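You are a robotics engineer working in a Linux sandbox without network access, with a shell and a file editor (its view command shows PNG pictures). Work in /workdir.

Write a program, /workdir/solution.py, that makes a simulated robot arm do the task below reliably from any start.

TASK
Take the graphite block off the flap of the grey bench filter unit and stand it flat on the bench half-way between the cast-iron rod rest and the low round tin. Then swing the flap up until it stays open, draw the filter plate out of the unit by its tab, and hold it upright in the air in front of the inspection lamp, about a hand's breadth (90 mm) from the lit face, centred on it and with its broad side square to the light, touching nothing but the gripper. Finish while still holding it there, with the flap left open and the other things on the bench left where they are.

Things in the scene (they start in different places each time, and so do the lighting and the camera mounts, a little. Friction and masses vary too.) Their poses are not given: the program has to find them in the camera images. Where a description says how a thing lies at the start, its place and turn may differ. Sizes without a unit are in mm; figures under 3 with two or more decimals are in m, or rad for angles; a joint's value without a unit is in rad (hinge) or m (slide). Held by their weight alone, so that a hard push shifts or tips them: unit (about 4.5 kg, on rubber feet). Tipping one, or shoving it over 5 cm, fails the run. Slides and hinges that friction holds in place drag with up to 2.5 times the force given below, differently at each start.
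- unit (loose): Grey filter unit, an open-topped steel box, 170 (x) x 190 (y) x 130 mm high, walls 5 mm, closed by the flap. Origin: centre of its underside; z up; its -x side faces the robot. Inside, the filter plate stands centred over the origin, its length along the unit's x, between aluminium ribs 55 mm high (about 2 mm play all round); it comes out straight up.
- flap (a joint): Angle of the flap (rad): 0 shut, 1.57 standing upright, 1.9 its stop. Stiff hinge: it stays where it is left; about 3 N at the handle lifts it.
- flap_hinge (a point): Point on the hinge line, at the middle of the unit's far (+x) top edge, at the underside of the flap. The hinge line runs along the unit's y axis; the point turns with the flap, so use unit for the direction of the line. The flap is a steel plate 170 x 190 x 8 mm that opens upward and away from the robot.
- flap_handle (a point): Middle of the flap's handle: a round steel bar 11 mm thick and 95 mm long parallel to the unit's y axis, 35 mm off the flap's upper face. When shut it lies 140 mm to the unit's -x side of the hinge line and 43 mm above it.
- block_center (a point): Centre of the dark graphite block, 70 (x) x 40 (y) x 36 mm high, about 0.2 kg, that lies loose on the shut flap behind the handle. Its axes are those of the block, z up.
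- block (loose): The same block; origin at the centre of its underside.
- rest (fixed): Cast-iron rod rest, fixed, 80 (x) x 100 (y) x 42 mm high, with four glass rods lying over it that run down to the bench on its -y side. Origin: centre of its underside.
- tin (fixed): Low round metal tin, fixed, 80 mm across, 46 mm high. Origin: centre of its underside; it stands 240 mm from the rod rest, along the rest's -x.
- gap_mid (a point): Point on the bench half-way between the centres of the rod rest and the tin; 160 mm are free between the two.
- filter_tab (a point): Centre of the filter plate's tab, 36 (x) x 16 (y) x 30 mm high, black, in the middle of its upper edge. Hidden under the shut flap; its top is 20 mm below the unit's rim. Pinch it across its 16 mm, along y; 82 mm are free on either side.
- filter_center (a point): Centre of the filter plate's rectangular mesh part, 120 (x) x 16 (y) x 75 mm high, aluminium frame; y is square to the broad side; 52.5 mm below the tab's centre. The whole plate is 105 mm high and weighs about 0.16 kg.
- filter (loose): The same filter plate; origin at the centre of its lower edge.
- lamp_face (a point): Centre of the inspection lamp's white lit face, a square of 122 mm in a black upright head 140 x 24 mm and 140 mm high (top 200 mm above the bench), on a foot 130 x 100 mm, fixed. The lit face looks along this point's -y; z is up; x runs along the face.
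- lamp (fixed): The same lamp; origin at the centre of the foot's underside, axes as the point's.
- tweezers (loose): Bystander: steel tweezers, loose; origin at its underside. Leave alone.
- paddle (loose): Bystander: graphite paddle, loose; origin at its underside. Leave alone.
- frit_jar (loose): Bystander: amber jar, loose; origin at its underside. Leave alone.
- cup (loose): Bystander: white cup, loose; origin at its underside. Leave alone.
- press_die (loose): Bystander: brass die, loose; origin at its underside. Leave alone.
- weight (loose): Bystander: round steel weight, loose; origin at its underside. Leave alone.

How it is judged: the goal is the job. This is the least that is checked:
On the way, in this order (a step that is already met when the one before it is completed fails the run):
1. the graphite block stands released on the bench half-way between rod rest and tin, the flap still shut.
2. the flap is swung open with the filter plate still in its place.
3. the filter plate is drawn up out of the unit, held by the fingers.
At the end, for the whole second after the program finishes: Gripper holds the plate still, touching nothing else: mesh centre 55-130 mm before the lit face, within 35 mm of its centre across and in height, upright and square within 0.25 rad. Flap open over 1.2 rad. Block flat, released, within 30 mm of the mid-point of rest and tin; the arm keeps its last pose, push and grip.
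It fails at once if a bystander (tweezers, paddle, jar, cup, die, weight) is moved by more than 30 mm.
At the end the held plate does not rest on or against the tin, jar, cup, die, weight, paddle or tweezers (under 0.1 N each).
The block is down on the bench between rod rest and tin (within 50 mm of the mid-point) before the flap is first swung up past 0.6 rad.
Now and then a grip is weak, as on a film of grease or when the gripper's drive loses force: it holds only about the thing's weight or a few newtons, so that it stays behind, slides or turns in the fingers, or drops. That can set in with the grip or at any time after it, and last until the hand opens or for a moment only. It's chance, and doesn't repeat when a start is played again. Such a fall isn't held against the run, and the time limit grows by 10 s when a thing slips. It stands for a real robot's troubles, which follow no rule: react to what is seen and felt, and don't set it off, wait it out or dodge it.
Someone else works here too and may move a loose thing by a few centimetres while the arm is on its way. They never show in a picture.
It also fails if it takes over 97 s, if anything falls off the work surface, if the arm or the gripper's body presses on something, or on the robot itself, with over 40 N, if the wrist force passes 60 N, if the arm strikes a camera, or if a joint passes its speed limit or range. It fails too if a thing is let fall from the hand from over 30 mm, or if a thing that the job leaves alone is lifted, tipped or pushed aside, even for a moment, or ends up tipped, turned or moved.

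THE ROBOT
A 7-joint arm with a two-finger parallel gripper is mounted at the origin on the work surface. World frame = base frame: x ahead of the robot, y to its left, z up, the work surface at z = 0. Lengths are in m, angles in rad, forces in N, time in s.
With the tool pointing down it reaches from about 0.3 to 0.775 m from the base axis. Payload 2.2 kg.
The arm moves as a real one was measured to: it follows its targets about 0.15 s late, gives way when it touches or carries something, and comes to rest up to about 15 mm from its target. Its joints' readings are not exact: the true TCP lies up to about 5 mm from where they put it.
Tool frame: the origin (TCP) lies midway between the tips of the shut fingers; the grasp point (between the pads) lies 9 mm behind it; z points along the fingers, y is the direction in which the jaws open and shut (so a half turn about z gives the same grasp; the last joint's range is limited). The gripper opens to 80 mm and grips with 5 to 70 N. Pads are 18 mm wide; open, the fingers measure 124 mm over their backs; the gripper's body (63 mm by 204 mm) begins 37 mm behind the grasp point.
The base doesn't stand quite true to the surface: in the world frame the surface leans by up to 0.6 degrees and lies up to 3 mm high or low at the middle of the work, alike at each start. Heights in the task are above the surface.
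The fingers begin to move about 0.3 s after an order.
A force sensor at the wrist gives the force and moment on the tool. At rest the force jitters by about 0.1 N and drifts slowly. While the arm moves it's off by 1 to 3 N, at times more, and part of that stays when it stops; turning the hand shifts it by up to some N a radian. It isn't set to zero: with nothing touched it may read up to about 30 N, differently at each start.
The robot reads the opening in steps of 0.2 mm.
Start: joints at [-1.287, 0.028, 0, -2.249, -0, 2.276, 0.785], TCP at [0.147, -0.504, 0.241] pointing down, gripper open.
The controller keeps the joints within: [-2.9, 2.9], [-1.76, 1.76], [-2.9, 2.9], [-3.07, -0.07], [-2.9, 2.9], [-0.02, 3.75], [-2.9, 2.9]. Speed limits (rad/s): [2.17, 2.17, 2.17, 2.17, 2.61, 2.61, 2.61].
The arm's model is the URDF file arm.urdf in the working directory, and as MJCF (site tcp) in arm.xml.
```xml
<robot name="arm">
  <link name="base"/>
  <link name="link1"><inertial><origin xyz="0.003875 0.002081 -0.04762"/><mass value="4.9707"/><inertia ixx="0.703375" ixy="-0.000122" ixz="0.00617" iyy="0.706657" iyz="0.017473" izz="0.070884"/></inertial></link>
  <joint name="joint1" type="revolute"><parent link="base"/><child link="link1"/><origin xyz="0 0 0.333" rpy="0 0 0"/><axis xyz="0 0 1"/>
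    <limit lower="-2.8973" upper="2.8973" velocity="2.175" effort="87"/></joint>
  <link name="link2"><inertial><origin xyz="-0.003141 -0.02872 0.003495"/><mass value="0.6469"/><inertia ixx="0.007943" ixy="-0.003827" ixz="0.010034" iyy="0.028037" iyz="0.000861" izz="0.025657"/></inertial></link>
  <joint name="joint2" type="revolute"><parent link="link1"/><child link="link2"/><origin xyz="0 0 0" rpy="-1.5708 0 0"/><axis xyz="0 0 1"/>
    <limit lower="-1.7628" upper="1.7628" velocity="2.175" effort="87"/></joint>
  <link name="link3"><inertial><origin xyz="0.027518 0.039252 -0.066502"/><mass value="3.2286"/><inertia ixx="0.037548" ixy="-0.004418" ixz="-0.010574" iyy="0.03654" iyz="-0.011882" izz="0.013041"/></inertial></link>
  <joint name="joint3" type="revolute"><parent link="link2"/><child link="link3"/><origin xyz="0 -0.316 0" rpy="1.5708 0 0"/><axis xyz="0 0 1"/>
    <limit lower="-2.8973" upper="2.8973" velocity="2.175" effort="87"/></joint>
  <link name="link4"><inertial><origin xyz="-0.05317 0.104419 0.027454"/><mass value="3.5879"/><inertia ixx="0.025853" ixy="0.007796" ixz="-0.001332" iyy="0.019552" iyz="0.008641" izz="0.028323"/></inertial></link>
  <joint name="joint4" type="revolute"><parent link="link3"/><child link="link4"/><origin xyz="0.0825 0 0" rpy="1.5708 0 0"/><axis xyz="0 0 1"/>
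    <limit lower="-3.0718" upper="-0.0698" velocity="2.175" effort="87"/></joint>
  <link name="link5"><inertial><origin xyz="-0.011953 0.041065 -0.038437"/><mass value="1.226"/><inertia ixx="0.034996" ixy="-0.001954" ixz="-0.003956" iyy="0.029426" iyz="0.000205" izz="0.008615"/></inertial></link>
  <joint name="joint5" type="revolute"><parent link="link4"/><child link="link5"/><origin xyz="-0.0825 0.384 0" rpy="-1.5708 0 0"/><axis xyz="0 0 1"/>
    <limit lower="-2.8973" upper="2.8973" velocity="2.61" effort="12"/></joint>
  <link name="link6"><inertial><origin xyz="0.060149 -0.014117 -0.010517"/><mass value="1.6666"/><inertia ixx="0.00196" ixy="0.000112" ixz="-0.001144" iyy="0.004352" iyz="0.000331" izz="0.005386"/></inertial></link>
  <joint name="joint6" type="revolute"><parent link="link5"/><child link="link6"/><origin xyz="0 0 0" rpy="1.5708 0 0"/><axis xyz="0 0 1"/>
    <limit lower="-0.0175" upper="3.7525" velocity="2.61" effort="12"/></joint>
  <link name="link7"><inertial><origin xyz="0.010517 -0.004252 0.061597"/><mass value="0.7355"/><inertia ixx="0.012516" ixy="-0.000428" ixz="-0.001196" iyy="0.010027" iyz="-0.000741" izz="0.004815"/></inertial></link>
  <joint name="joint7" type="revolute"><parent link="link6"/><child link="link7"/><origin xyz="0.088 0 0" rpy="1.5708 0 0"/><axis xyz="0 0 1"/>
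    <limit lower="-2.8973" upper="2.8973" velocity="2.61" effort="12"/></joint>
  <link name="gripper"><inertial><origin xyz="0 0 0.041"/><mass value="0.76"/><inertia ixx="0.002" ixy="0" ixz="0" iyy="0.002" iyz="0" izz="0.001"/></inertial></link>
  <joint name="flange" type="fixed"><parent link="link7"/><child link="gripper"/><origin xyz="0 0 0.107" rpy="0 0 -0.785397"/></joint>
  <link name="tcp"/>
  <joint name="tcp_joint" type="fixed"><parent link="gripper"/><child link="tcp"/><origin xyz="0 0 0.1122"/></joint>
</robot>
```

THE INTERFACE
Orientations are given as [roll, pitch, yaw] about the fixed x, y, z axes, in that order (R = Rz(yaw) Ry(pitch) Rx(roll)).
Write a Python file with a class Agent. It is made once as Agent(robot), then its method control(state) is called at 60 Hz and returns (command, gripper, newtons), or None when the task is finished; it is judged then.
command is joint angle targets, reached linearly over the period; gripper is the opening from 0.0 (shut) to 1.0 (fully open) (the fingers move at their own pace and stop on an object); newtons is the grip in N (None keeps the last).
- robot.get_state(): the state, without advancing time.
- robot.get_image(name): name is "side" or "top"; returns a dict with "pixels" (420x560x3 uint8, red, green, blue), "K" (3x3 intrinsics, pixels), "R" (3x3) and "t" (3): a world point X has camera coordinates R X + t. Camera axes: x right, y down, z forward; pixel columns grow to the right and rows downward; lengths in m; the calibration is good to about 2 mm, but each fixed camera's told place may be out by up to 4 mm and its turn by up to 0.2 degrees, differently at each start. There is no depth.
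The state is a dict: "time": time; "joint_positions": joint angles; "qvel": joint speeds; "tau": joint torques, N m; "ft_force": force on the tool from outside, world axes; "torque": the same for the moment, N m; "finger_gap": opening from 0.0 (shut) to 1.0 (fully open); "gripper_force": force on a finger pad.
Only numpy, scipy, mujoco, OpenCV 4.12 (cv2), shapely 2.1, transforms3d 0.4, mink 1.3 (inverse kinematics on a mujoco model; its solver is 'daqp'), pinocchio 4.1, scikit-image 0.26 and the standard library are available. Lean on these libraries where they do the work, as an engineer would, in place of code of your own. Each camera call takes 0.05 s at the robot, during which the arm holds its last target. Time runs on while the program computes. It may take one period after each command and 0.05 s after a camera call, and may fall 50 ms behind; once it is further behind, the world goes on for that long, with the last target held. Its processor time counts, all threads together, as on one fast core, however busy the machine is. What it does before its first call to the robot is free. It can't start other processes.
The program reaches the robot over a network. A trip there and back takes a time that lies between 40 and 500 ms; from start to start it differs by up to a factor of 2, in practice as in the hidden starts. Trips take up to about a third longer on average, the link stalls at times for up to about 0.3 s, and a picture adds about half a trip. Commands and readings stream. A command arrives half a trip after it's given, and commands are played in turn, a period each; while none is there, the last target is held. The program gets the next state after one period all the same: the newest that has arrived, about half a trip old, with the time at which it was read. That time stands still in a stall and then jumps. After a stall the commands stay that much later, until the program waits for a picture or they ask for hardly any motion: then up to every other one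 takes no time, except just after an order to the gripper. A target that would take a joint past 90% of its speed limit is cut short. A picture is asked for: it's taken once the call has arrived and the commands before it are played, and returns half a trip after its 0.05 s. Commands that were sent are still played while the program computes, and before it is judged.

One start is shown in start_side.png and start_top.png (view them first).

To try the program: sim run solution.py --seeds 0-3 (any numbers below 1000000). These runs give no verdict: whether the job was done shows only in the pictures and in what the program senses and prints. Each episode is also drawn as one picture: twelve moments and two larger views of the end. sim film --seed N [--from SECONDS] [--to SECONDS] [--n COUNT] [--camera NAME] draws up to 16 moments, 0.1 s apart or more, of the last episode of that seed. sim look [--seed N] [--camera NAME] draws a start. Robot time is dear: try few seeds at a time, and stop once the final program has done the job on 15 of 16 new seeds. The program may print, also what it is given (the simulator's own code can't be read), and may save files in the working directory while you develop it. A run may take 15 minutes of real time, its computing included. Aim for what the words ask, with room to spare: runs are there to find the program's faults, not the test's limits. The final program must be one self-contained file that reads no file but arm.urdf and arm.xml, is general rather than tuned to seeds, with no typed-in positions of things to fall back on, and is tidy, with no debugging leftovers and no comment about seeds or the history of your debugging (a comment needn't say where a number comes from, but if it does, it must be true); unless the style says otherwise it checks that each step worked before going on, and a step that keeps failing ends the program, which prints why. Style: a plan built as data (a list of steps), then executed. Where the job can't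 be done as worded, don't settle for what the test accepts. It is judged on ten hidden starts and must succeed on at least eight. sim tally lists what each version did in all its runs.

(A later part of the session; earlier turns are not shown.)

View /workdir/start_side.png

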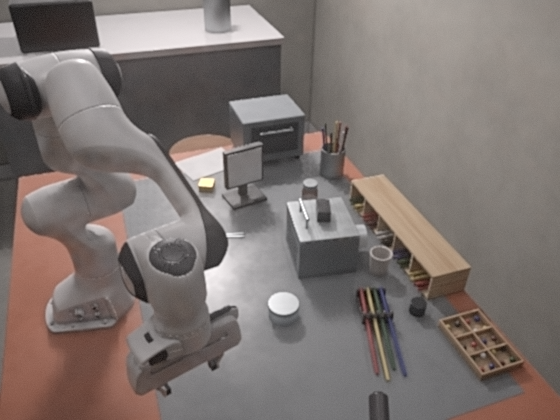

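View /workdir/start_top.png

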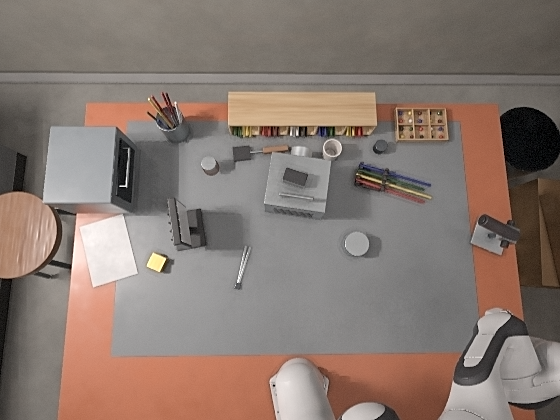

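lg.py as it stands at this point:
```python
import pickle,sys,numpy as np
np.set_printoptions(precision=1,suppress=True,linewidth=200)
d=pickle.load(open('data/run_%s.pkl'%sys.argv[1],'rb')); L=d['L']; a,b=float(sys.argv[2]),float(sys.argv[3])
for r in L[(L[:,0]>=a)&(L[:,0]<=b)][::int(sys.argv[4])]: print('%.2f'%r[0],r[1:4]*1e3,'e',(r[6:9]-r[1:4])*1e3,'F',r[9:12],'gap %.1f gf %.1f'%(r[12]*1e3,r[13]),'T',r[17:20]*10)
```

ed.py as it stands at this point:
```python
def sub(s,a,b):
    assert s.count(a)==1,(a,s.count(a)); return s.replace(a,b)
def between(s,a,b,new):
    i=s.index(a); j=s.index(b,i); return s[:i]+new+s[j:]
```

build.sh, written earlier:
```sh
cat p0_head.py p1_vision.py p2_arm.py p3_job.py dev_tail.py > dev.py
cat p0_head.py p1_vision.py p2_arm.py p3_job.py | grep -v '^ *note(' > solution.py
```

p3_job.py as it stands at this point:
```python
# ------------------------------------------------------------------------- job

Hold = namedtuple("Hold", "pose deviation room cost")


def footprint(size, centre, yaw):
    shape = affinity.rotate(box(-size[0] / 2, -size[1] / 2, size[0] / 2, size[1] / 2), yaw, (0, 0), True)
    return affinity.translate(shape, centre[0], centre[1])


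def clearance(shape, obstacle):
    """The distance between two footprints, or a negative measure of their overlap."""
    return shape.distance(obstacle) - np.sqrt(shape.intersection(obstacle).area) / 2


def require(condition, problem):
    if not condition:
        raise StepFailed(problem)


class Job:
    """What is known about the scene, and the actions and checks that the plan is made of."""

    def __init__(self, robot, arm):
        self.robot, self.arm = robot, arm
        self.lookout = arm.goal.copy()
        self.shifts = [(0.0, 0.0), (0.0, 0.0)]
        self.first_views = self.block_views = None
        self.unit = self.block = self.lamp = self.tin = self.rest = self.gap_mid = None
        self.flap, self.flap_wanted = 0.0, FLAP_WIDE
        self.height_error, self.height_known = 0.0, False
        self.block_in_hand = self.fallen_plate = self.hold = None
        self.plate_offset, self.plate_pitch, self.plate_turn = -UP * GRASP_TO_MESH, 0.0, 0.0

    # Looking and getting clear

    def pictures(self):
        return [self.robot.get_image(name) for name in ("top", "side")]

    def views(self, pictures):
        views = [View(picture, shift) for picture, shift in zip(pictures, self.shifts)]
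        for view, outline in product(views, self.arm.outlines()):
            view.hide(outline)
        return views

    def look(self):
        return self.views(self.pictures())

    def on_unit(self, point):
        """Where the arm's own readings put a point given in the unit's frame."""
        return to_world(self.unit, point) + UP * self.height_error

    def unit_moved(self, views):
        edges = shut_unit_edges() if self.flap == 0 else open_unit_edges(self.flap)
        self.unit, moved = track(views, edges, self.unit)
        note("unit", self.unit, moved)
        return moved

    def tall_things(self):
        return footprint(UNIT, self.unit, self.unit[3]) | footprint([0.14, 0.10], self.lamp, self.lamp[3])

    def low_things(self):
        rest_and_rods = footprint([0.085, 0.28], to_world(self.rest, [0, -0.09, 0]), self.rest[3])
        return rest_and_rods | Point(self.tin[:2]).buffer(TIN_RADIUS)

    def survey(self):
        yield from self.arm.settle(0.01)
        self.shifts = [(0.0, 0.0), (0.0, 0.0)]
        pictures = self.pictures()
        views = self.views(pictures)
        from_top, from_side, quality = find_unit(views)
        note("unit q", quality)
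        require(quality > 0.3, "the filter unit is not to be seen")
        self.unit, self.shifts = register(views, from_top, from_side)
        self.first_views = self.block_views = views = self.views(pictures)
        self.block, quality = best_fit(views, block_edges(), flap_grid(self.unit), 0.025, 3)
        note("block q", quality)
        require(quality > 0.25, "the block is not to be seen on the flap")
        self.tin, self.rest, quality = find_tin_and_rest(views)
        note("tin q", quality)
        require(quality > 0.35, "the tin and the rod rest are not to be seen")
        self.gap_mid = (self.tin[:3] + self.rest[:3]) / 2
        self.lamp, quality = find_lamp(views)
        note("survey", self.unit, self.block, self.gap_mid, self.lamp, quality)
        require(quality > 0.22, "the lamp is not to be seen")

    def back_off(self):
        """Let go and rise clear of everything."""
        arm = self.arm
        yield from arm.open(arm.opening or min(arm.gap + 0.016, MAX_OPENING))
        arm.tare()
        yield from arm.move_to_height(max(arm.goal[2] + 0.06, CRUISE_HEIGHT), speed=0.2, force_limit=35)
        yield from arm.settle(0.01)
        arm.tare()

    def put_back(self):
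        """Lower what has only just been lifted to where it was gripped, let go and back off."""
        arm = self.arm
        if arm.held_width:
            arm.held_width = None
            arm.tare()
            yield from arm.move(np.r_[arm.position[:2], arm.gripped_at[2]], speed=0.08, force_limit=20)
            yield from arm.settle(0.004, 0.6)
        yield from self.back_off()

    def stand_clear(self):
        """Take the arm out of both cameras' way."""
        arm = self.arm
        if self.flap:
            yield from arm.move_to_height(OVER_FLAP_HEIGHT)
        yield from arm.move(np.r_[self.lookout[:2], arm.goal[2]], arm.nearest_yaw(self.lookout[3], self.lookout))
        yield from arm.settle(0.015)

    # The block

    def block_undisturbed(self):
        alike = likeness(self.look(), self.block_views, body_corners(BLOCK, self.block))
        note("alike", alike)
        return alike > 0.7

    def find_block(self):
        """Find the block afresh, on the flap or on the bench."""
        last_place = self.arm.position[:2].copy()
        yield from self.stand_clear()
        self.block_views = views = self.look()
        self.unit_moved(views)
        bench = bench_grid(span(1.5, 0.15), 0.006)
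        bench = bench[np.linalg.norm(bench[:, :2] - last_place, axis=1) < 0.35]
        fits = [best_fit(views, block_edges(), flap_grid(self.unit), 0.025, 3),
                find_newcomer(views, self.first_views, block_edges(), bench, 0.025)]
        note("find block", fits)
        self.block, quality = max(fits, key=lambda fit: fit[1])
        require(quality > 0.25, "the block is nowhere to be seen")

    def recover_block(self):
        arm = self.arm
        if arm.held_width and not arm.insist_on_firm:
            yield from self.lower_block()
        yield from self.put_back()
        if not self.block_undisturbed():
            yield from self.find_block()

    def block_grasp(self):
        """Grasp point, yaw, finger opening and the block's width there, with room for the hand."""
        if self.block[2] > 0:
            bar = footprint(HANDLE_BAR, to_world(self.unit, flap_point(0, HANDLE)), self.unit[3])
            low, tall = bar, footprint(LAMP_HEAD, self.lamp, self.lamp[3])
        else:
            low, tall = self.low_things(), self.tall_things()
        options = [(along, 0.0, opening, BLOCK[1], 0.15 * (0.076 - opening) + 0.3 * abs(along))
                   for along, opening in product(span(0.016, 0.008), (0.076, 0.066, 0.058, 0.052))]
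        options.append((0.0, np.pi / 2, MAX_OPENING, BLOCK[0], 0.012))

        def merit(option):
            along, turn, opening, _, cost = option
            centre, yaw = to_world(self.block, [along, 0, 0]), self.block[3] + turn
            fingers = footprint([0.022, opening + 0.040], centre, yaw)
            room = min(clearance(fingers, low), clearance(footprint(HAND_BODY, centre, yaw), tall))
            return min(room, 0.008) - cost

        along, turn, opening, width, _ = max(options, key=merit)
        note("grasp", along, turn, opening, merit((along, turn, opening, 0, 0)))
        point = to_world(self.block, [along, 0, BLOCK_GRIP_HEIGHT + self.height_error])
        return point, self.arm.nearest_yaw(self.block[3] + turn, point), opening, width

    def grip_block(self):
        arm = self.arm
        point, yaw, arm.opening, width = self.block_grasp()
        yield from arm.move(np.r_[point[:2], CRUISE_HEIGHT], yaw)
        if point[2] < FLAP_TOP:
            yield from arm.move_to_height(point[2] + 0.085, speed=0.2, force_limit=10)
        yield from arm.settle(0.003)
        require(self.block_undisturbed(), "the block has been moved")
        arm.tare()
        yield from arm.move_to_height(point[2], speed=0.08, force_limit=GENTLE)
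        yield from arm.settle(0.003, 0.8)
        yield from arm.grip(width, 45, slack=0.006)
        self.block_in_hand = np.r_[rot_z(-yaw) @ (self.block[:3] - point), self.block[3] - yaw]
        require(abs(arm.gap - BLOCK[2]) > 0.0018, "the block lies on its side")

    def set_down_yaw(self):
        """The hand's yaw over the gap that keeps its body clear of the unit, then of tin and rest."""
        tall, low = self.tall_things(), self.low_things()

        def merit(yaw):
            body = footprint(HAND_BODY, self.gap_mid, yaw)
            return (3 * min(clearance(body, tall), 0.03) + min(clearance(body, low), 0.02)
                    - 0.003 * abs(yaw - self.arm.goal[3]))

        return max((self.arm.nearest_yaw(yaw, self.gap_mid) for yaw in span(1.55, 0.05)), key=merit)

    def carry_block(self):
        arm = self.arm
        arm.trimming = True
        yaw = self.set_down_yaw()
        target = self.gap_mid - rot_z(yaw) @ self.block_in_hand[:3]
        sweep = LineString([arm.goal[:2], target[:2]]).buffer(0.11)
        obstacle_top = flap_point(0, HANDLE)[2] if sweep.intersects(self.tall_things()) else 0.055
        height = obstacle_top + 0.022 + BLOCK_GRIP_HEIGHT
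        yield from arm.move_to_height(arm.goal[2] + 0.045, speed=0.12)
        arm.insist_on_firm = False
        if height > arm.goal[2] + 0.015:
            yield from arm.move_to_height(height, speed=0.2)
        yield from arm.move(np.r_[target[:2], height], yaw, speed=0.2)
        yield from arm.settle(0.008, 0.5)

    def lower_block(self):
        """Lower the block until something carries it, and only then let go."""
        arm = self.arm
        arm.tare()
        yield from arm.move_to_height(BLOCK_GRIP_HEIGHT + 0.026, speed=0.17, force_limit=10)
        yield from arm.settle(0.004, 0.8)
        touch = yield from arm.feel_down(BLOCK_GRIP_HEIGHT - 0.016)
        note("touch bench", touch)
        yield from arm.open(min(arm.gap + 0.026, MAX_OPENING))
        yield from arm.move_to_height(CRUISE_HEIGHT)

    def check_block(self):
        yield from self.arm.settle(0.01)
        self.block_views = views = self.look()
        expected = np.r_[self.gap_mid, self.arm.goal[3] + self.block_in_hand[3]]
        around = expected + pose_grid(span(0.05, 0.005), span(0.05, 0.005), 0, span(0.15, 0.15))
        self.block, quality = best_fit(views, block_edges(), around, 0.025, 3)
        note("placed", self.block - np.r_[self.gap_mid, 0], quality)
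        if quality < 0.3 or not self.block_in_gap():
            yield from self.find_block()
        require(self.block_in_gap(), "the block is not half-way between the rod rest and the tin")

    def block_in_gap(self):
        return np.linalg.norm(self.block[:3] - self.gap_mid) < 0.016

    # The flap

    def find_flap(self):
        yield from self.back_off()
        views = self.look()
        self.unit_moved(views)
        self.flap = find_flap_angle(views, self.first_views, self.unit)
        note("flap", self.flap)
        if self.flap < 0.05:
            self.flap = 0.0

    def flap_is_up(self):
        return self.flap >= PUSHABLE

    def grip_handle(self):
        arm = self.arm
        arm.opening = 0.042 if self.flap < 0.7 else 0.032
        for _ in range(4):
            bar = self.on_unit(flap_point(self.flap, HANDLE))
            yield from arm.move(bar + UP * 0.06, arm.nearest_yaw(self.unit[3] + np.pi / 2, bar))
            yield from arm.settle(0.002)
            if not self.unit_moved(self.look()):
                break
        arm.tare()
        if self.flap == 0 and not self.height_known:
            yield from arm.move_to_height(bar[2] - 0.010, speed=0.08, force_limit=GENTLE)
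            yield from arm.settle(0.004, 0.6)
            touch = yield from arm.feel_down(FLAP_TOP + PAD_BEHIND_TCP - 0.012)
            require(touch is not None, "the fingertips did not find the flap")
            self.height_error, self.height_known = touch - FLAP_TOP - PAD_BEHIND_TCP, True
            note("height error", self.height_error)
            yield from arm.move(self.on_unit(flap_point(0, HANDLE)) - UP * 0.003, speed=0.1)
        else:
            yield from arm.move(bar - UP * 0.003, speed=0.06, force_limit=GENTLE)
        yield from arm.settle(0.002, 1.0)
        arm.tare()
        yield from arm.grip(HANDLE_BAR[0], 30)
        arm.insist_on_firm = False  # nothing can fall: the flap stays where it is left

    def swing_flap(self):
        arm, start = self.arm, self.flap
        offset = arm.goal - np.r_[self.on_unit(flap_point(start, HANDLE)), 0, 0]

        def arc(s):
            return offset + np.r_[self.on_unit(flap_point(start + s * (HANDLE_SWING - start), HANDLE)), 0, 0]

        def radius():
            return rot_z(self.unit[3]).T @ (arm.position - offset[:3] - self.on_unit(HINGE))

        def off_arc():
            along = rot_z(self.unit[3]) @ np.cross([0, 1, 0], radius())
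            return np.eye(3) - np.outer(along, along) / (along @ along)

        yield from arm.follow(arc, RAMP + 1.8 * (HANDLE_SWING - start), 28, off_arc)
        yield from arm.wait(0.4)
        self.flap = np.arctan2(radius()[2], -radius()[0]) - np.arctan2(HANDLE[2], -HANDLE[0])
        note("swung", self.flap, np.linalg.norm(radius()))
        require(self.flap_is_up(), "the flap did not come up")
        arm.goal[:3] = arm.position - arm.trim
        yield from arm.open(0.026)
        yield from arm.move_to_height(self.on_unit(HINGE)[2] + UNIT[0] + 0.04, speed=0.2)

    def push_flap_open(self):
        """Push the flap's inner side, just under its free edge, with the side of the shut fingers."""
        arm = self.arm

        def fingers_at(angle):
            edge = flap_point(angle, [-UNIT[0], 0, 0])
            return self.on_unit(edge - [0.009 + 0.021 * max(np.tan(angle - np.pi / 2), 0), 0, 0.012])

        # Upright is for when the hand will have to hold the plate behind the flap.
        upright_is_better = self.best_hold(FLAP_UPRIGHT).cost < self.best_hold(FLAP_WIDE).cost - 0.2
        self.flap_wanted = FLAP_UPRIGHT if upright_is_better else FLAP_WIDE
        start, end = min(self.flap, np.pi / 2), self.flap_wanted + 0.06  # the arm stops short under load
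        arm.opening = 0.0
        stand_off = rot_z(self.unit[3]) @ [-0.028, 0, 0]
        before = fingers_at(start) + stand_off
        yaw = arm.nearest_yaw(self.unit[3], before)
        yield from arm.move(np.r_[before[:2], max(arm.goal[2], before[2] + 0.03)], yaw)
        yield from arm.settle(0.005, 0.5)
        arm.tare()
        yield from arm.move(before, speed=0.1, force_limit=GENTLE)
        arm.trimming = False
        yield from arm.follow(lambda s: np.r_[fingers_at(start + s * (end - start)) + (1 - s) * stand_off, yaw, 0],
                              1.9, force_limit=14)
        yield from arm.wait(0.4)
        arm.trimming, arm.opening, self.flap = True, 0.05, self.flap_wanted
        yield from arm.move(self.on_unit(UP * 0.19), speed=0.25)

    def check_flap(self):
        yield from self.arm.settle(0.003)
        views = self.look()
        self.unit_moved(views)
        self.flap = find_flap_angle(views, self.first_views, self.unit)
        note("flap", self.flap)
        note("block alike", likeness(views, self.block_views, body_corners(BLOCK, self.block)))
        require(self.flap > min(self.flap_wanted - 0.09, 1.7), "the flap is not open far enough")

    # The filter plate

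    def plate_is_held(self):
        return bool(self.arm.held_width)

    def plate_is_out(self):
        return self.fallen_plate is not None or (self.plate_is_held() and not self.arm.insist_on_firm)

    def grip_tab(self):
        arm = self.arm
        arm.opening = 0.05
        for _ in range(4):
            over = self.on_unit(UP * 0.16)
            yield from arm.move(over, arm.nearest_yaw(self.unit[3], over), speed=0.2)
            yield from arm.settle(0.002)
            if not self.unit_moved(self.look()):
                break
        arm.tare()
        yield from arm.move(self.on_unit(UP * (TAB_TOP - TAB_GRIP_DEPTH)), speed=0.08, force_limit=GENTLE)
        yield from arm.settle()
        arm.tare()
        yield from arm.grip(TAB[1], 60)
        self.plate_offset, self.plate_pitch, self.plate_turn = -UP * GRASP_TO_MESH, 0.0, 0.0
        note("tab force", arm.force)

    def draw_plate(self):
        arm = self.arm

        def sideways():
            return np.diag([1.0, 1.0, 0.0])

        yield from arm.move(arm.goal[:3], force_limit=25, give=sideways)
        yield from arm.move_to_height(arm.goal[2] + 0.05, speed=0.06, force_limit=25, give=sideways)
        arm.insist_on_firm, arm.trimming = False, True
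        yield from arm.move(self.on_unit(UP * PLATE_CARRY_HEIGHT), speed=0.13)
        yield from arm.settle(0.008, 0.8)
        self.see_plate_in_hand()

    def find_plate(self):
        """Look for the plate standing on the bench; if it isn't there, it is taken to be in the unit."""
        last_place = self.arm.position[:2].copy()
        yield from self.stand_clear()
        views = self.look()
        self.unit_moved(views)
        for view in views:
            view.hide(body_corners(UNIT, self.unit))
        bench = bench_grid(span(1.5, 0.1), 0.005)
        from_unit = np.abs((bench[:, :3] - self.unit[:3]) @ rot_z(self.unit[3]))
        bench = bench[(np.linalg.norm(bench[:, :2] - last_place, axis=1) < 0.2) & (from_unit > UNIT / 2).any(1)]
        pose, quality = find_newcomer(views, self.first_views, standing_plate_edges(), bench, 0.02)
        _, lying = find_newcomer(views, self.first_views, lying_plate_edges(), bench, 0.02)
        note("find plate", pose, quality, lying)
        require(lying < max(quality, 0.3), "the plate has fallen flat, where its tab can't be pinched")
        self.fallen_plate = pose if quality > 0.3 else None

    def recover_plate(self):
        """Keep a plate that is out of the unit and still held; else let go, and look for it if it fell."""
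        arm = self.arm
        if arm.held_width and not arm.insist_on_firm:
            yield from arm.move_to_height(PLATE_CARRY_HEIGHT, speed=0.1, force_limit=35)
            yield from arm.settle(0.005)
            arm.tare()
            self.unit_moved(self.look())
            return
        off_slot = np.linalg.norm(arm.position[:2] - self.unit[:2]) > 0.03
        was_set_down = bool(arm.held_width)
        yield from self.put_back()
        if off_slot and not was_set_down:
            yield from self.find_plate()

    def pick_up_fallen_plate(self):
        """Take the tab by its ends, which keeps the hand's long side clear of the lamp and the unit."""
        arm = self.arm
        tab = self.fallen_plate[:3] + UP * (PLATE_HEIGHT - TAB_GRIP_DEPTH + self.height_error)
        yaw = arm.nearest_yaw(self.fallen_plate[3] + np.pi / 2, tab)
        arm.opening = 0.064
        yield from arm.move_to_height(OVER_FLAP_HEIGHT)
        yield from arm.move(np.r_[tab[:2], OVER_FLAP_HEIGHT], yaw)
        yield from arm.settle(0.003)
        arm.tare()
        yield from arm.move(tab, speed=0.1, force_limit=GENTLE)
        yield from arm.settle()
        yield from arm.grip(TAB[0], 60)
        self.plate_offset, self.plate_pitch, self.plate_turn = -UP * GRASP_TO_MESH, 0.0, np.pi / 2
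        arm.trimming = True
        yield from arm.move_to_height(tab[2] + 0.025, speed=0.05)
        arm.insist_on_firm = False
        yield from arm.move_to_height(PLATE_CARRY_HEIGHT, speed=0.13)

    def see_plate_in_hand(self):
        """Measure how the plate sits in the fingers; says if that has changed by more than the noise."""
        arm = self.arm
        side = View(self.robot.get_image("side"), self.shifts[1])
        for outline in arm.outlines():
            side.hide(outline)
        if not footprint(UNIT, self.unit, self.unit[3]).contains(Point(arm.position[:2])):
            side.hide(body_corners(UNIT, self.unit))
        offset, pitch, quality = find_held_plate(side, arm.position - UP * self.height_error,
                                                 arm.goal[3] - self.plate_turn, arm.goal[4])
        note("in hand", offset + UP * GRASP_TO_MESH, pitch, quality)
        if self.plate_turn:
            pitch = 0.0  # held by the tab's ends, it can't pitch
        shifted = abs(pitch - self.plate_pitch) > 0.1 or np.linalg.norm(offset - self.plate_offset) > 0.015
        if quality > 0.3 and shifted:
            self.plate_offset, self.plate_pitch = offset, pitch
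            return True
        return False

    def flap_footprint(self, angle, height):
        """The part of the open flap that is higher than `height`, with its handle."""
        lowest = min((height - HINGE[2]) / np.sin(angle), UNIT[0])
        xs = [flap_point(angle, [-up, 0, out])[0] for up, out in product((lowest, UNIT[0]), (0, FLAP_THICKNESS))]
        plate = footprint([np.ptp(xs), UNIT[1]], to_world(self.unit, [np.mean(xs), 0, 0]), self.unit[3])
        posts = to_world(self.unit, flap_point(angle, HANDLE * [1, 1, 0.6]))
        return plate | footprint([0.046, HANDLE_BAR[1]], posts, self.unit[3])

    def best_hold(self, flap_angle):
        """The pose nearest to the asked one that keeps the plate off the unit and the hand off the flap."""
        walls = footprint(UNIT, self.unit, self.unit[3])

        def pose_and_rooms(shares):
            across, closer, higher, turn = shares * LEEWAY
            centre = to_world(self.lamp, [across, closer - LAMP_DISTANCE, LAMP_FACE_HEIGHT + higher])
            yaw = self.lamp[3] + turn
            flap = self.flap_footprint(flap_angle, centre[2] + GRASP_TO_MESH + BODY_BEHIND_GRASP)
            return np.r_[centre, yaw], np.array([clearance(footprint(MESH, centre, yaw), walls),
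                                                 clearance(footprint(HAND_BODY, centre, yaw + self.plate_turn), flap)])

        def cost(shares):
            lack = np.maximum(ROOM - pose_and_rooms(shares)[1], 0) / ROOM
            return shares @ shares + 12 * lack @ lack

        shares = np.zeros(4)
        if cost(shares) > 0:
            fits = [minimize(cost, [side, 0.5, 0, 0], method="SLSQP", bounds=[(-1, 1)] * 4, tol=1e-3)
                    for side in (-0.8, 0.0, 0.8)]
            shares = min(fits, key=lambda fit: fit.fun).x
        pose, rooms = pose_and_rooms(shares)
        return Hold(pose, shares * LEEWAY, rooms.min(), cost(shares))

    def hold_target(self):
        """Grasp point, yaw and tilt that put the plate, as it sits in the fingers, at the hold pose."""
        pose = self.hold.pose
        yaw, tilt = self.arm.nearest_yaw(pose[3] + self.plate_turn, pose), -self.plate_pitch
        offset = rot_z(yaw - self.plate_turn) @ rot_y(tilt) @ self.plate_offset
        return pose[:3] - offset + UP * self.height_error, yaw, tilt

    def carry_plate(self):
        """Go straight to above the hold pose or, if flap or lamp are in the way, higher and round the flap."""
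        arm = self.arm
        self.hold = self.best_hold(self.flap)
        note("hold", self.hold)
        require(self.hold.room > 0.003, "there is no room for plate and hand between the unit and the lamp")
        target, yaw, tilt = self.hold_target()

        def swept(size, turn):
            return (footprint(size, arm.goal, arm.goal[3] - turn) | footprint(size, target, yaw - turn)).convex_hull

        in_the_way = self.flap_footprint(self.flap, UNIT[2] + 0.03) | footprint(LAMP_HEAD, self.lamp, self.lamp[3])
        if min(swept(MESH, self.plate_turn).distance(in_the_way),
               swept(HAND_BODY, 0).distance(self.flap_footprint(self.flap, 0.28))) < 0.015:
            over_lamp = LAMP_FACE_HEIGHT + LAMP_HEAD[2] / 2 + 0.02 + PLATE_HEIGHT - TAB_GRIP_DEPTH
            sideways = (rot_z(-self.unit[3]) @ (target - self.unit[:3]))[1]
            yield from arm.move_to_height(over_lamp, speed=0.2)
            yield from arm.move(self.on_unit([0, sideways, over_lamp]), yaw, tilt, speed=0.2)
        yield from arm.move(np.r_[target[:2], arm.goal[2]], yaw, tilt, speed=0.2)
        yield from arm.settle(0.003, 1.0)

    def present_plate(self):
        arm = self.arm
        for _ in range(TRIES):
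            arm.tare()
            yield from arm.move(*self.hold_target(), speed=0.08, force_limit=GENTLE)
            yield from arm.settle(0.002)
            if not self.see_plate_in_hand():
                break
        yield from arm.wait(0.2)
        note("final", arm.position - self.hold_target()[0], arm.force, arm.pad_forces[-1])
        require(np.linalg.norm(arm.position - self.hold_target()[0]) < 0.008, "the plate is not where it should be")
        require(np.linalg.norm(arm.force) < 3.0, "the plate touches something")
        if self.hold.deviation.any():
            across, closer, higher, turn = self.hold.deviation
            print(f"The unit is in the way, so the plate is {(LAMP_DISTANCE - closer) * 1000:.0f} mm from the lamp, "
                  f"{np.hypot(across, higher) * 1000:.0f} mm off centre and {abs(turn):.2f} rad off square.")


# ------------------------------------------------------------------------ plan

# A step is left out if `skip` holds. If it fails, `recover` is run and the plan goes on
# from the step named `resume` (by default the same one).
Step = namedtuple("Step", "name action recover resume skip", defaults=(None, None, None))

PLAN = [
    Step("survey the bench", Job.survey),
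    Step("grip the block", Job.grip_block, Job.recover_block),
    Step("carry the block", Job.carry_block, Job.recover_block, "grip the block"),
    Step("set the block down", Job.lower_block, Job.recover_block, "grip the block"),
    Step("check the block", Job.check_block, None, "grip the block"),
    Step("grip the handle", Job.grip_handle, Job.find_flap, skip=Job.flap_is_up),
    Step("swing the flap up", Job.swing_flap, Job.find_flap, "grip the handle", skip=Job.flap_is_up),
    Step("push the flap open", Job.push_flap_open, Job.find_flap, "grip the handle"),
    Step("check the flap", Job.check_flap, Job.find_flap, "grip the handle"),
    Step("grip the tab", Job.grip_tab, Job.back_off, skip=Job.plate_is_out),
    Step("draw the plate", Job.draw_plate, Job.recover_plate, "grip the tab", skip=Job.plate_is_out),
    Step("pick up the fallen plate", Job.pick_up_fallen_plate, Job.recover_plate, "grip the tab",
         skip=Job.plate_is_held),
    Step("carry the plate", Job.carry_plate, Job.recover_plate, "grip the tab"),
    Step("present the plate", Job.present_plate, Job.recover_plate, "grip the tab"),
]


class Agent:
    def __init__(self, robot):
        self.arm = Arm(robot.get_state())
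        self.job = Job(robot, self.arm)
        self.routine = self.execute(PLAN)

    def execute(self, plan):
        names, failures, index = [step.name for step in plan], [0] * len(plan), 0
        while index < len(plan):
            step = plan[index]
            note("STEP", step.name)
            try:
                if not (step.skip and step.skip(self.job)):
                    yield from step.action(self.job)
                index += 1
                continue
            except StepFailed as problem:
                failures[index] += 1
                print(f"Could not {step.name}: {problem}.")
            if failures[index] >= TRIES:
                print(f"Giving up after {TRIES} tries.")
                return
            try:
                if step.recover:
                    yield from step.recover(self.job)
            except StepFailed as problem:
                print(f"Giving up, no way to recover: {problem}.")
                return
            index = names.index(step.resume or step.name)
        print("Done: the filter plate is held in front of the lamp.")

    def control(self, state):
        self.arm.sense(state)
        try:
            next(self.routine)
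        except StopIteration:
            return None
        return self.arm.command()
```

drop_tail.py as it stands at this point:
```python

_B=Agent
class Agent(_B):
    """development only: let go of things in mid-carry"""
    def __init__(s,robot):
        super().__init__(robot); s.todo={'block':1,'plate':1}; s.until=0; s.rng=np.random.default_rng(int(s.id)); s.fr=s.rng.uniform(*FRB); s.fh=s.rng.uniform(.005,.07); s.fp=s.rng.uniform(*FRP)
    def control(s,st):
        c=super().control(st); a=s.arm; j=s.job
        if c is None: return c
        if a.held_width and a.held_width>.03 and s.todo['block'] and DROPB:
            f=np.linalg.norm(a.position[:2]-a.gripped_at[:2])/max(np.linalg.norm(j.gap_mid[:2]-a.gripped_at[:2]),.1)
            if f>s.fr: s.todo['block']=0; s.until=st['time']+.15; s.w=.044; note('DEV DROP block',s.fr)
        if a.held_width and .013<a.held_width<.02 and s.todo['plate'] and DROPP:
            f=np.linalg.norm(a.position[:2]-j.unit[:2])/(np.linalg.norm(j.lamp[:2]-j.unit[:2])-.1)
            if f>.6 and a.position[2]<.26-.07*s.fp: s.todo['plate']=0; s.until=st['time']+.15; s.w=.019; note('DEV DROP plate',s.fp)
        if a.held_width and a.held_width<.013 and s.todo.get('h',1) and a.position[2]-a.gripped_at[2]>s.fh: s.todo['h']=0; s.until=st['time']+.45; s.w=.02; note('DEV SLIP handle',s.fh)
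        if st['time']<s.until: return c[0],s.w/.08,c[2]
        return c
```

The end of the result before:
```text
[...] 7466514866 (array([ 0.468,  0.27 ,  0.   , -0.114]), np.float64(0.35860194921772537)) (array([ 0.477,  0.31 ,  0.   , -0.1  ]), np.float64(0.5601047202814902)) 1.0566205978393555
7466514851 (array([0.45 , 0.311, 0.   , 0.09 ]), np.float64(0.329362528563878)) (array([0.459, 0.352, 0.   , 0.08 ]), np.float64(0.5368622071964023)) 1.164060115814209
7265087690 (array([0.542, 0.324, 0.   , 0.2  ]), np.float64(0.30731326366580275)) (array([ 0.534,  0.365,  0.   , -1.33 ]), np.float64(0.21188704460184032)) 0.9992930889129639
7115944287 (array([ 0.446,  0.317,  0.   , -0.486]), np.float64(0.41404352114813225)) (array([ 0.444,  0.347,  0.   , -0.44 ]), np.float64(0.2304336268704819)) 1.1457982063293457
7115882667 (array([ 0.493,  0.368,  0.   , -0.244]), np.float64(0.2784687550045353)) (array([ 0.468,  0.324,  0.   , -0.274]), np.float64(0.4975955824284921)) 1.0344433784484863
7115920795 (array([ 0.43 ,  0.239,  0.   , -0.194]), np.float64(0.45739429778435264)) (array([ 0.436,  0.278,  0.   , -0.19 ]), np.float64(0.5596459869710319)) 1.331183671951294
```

```bash
cd /workdir; python lg.py 7272337136 21.5 25.5 10; python - <<'E'
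from ed import *
s=open('p3_job.py').read()
s=sub(s,"pose if quality > 0.3 else None","pose if quality > 0.25 else None")
s=sub(s,'''    def stand_clear(self):
        """Take the arm out of both cameras' way."""
        arm = self.arm
        if self.flap:
            yield from arm.move_to_height(OVER_FLAP_HEIGHT)
        yield from arm.move(np.r_[self.lookout[:2], arm.goal[2]], arm.nearest_yaw(self.lookout[3], self.lookout))
        yield from arm.settle(0.015)
''','''    def fly_over(self, point, yaw):
        """Take the empty hand to above a point, at a height that clears everything on the bench."""
        arm = self.arm
        height = OVER_FLAP_HEIGHT if self.flap else CRUISE_HEIGHT
        if arm.goal[2] < height - 0.015:
            yield from arm.move_to_height(height)
        yield from arm.move(np.r_[point[:2], height], arm.nearest_yaw(yaw, point))

    def stand_clear(self):
        """Take the arm out of both cameras' way."""
        yield from self.fly_over(self.lookout, self.lookout[3])
        yield from self.arm.settle(0.015)
''')
s=sub(s,"yield from arm.move(np.r_[point[:2], CRUISE_HEIGHT], yaw)","yield from self.fly_over(point, yaw)")
s=sub(s,'''        yaw = arm.nearest_yaw(self.fallen_plate[3] + np.pi / 2, tab)
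        arm.opening = 0.064
        yield from arm.move_to_height(OVER_FLAP_HEIGHT)
        yield from arm.move(np.r_[tab[:2], OVER_FLAP_HEIGHT], yaw)
''','''        arm.opening = 0.064
        yield from self.fly_over(tab, self.fallen_plate[3] + np.pi / 2)
''')
s=sub(s,'''        arm.opening = 0.05
        for _ in range(4):''','''        arm.opening = 0.05
        if not self.hand_over_unit():
            yield from self.fly_over(self.unit, self.unit[3])
        for _ in range(4):''')
s=sub(s,'''    def tall_things''','''    def hand_over_unit(self):
        return np.linalg.norm(self.arm.position[:2] - self.unit[:2]) < 0.05

    def tall_things''')
s=sub(s,"        if not footprint(UNIT, self.unit, self.unit[3]).contains(Point(arm.position[:2])):","        if not self.hand_over_unit():")
s=sub(s,'''        off_slot = np.linalg.norm(arm.position[:2] - self.unit[:2]) > 0.03
        was_set_down = bool(arm.held_width)
        yield from self.put_back()
        if off_slot and not was_set_down:''','''        fell_outside = not arm.held_width and not self.hand_over_unit()
        yield from self.put_back()
        if fell_outside:''')
s=s.replace("for _ in range(4):","for _ in range(TRIES):")
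s=sub(s,'''        note("block alike", likeness(views, self.block_views, body_corners(BLOCK, self.block)))
        require(self.flap > min(self.flap_wanted - 0.09, 1.7), "the flap is not open far enough")
''','''        require(self.flap_is_open(), "the flap is not open far enough")

    def check_block_has_stayed(self):
        if not self.block_undisturbed():
            yield from self.find_block()
        require(self.block_in_gap(), "it has been moved")
''')
s=sub(s,'''    def grip_handle''','''    def flap_is_open(self):
        return self.flap > min(self.flap_wanted - 0.09, 1.7)

    def grip_handle''')
s=sub(s,'''Job.push_flap_open, Job.find_flap, "grip the handle"),''','''Job.push_flap_open, Job.find_flap, "grip the handle", skip=Job.flap_is_open),''')
s=sub(s,'''    Step("grip the tab"''','''    Step("confirm the block's place", Job.check_block_has_stayed, None, "grip the block"),
    Step("grip the tab"''')
s=sub(s,'Step("check the block", ','Step("get the block placed", ')
s=sub(s,'Step("check the flap", ','Step("confirm that the flap is open", ')
s=sub(s,'Step("get the block placed", ','Step("confirm that the block is down", ')
s=sub(s,'''"confirm the block's place"''','"confirm that the block has stayed"')
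open('p3_job.py','w').write(s)
s=open('drop_tail.py').read()
s=sub(s,"if f>.6 and a.position[2]<.26-.07*s.fp: s.todo['plate']=0; s.until=st['time']+.15; s.w=.019;","if f>.6 and a.position[2]<.194: s.todo['plate']=0; s.until=st['time']+.6; s.w=.04;")
s=sub(s,"s.todo.get('h',1)","s.todo.get('h',0)")
open('drop_tail.py','w').write(s)
E
sh build.sh; for s in 108 109 110 111 116 117 118 119; do sim look --seed $s >/dev/null; done; python - <<'E'
import pickle,glob,cv2,numpy as np
F=sorted(glob.glob('data/cap*'))
for i in (10,16):
    im=pickle.load(open(F[i],'rb'))['im'][1][1]['pixels'][:,:,::-1].astype(float)
    print(i,sorted((round(np.abs(cv2.imread(f)-im).mean(),1),f) for f in glob.glob('pics/look_1??.png'))[:2])
E
```

```text
21.51 [429.3 -98.5 205.3] e [-1.1  0.2 24.3] F [ 0.4 -0.2  0.4] gap 41.9 gf 0.0 T [-0.5  0.3 -0.2]
21.69 [429.3 -98.5 192.1] e [-5.4  1.1 27.5] F [ 0.3 -0.   0.5] gap 41.9 gf 0.0 T [-0.4  0.9 -0.3]
21.86 [429.3 -98.5 178.8] e [-6.4  1.3 26.9] F [ 0.4  0.2 -0.2] gap 41.9 gf 0.0 T [-0.4  0.7 -0.3]
22.02 [429.3 -98.5 167.4] e [-4.3  0.8 24.3] F [0.4 0.1 0.1] gap 41.9 gf 0.0 T [-0.4  0.5 -0.3]
22.19 [429.3 -98.5 163.1] e [-2.2  0.3 14.6] F [ 0.3  0.  -0. ] gap 41.9 gf 0.0 T [-0.5  0.5 -0.2]
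22.36 [429.3 -98.5 163. ] e [-0.8  0.   3.5] F [ 0.3 -0.3  0. ] gap 41.9 gf 0.0 T [-0.6  0.7 -0.3]
22.52 [429.3 -98.5 163. ] e [ 0.7 -0.3  0.5] F [ 0.1  0.  -0.2] gap 41.9 gf 0.0 T [-0.5  0.5 -0.3]
22.69 [429.3 -98.5 159.7] e [ 2.3 -0.7  4.8] F [ 0.4 -0.1  0.4] gap 41.9 gf 0.0 T [-0.5  0.5 -0.2]
22.86 [429.3 -98.5 156. ] e [ 2.2 -0.7  8.2] F [0.2 0.1 0.5] gap 41.9 gf 0.0 T [-0.4  0.6 -0.3]
23.02 [429.3 -98.5 152.4] e [ 1.1 -0.4  8.9] F [0.  0.2 0.4] gap 41.9 gf 0.0 T [-0.5  0.6 -0.3]
23.19 [429.3 -98.5 148.7] e [ 0.5 -0.2  8.6] F [-0.1  0.1  0.3] gap 41.9 gf 0.0 T [-0.5  0.5 -0.3]
23.36 [429.3 -98.5 145. ] e [ 0.5 -0.2  8.6] F [-0.1 -0.2  0.3] gap 41.9 gf 0.0 T [-0.5  0.4 -0.3]
23.52 [429.3 -98.5 141.4] e [ 0.6 -0.3  8.9] F [-1.   0.2  2.3] gap 41.9 gf 4.3 T [1.1 4.2 0. ]
23.68 [429.3 -98.5 152.2] e [ 0.7 -0.3 -2.2] F [-5.5  1.4 11.2] gap 41.9 gf 5.9 T [ 3.5 10.8  0.5]
23.86 [429.3 -98.5 163. ] e [  1.   -0.4 -12.7] F [-0.1 -0.1  0.6] gap 41.9 gf 0.0 T [-0.6  0.5 -0.2]
24.02 [429.3 -98.5 172. ] e [  1.5  -0.5 -21.1] F [-0.4 -0.1 -0.2] gap 41.9 gf 0.0 T [-0.5  0.9 -0.2]
24.17 [429.3 -98.5 173.1] e [  5.1  -1.3 -15.7] F [-0.2  0.2 -0.8] gap 41.9 gf 0.0 T [-0.4  0.4 -0.4]
24.36 [429.3 -98.5 173.1] e [ 7.  -1.8 -5. ] F [-0.5 -0.2  0.9] gap 41.9 gf 0.0 T [-0.5  0.7 -0.3]
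24.52 [429.3 -98.5 173.1] e [ 4.9 -1.3 -4.3] F [0.  0.1 0.3] gap 41.9 gf 0.0 T [-0.4  0.8 -0.2]
24.69 [429.3 -98.5 173.1] e [ 2.5 -0.9 -5.4] F [ 0.1 -0.2 -0.1] gap 41.9 gf 0.0 T [-0.5  0.8 -0.3]
24.86 [429.3 -98.5 173.1] e [ 0.8 -0.6 -3.4] F [0.1 0.1 0. ] gap 41.9 gf 0.0 T [-0.5  0.7 -0.2]
25.02 [429.3 -98.5 173.1] e [-0.6 -0.3 -0.3] F [0.1 0.5 0.3] gap 41.9 gf 0.0 T [-0.4  0.5 -0.3]
25.19 [429.3 -98.5 173.1] e [-1.6 -0.1  2. ] F [-0. -0. -0.] gap 41.9 gf 0.0 T [-0.4  0.6 -0.3]
25.35 [429.3 -98.5 173.1] e [-1.9 -0.   2.4] F [-0.2 -0.1 -0.1] gap 41.9 gf 0.0 T [-0.5  0.4 -0.3]
10 []
16 []
```

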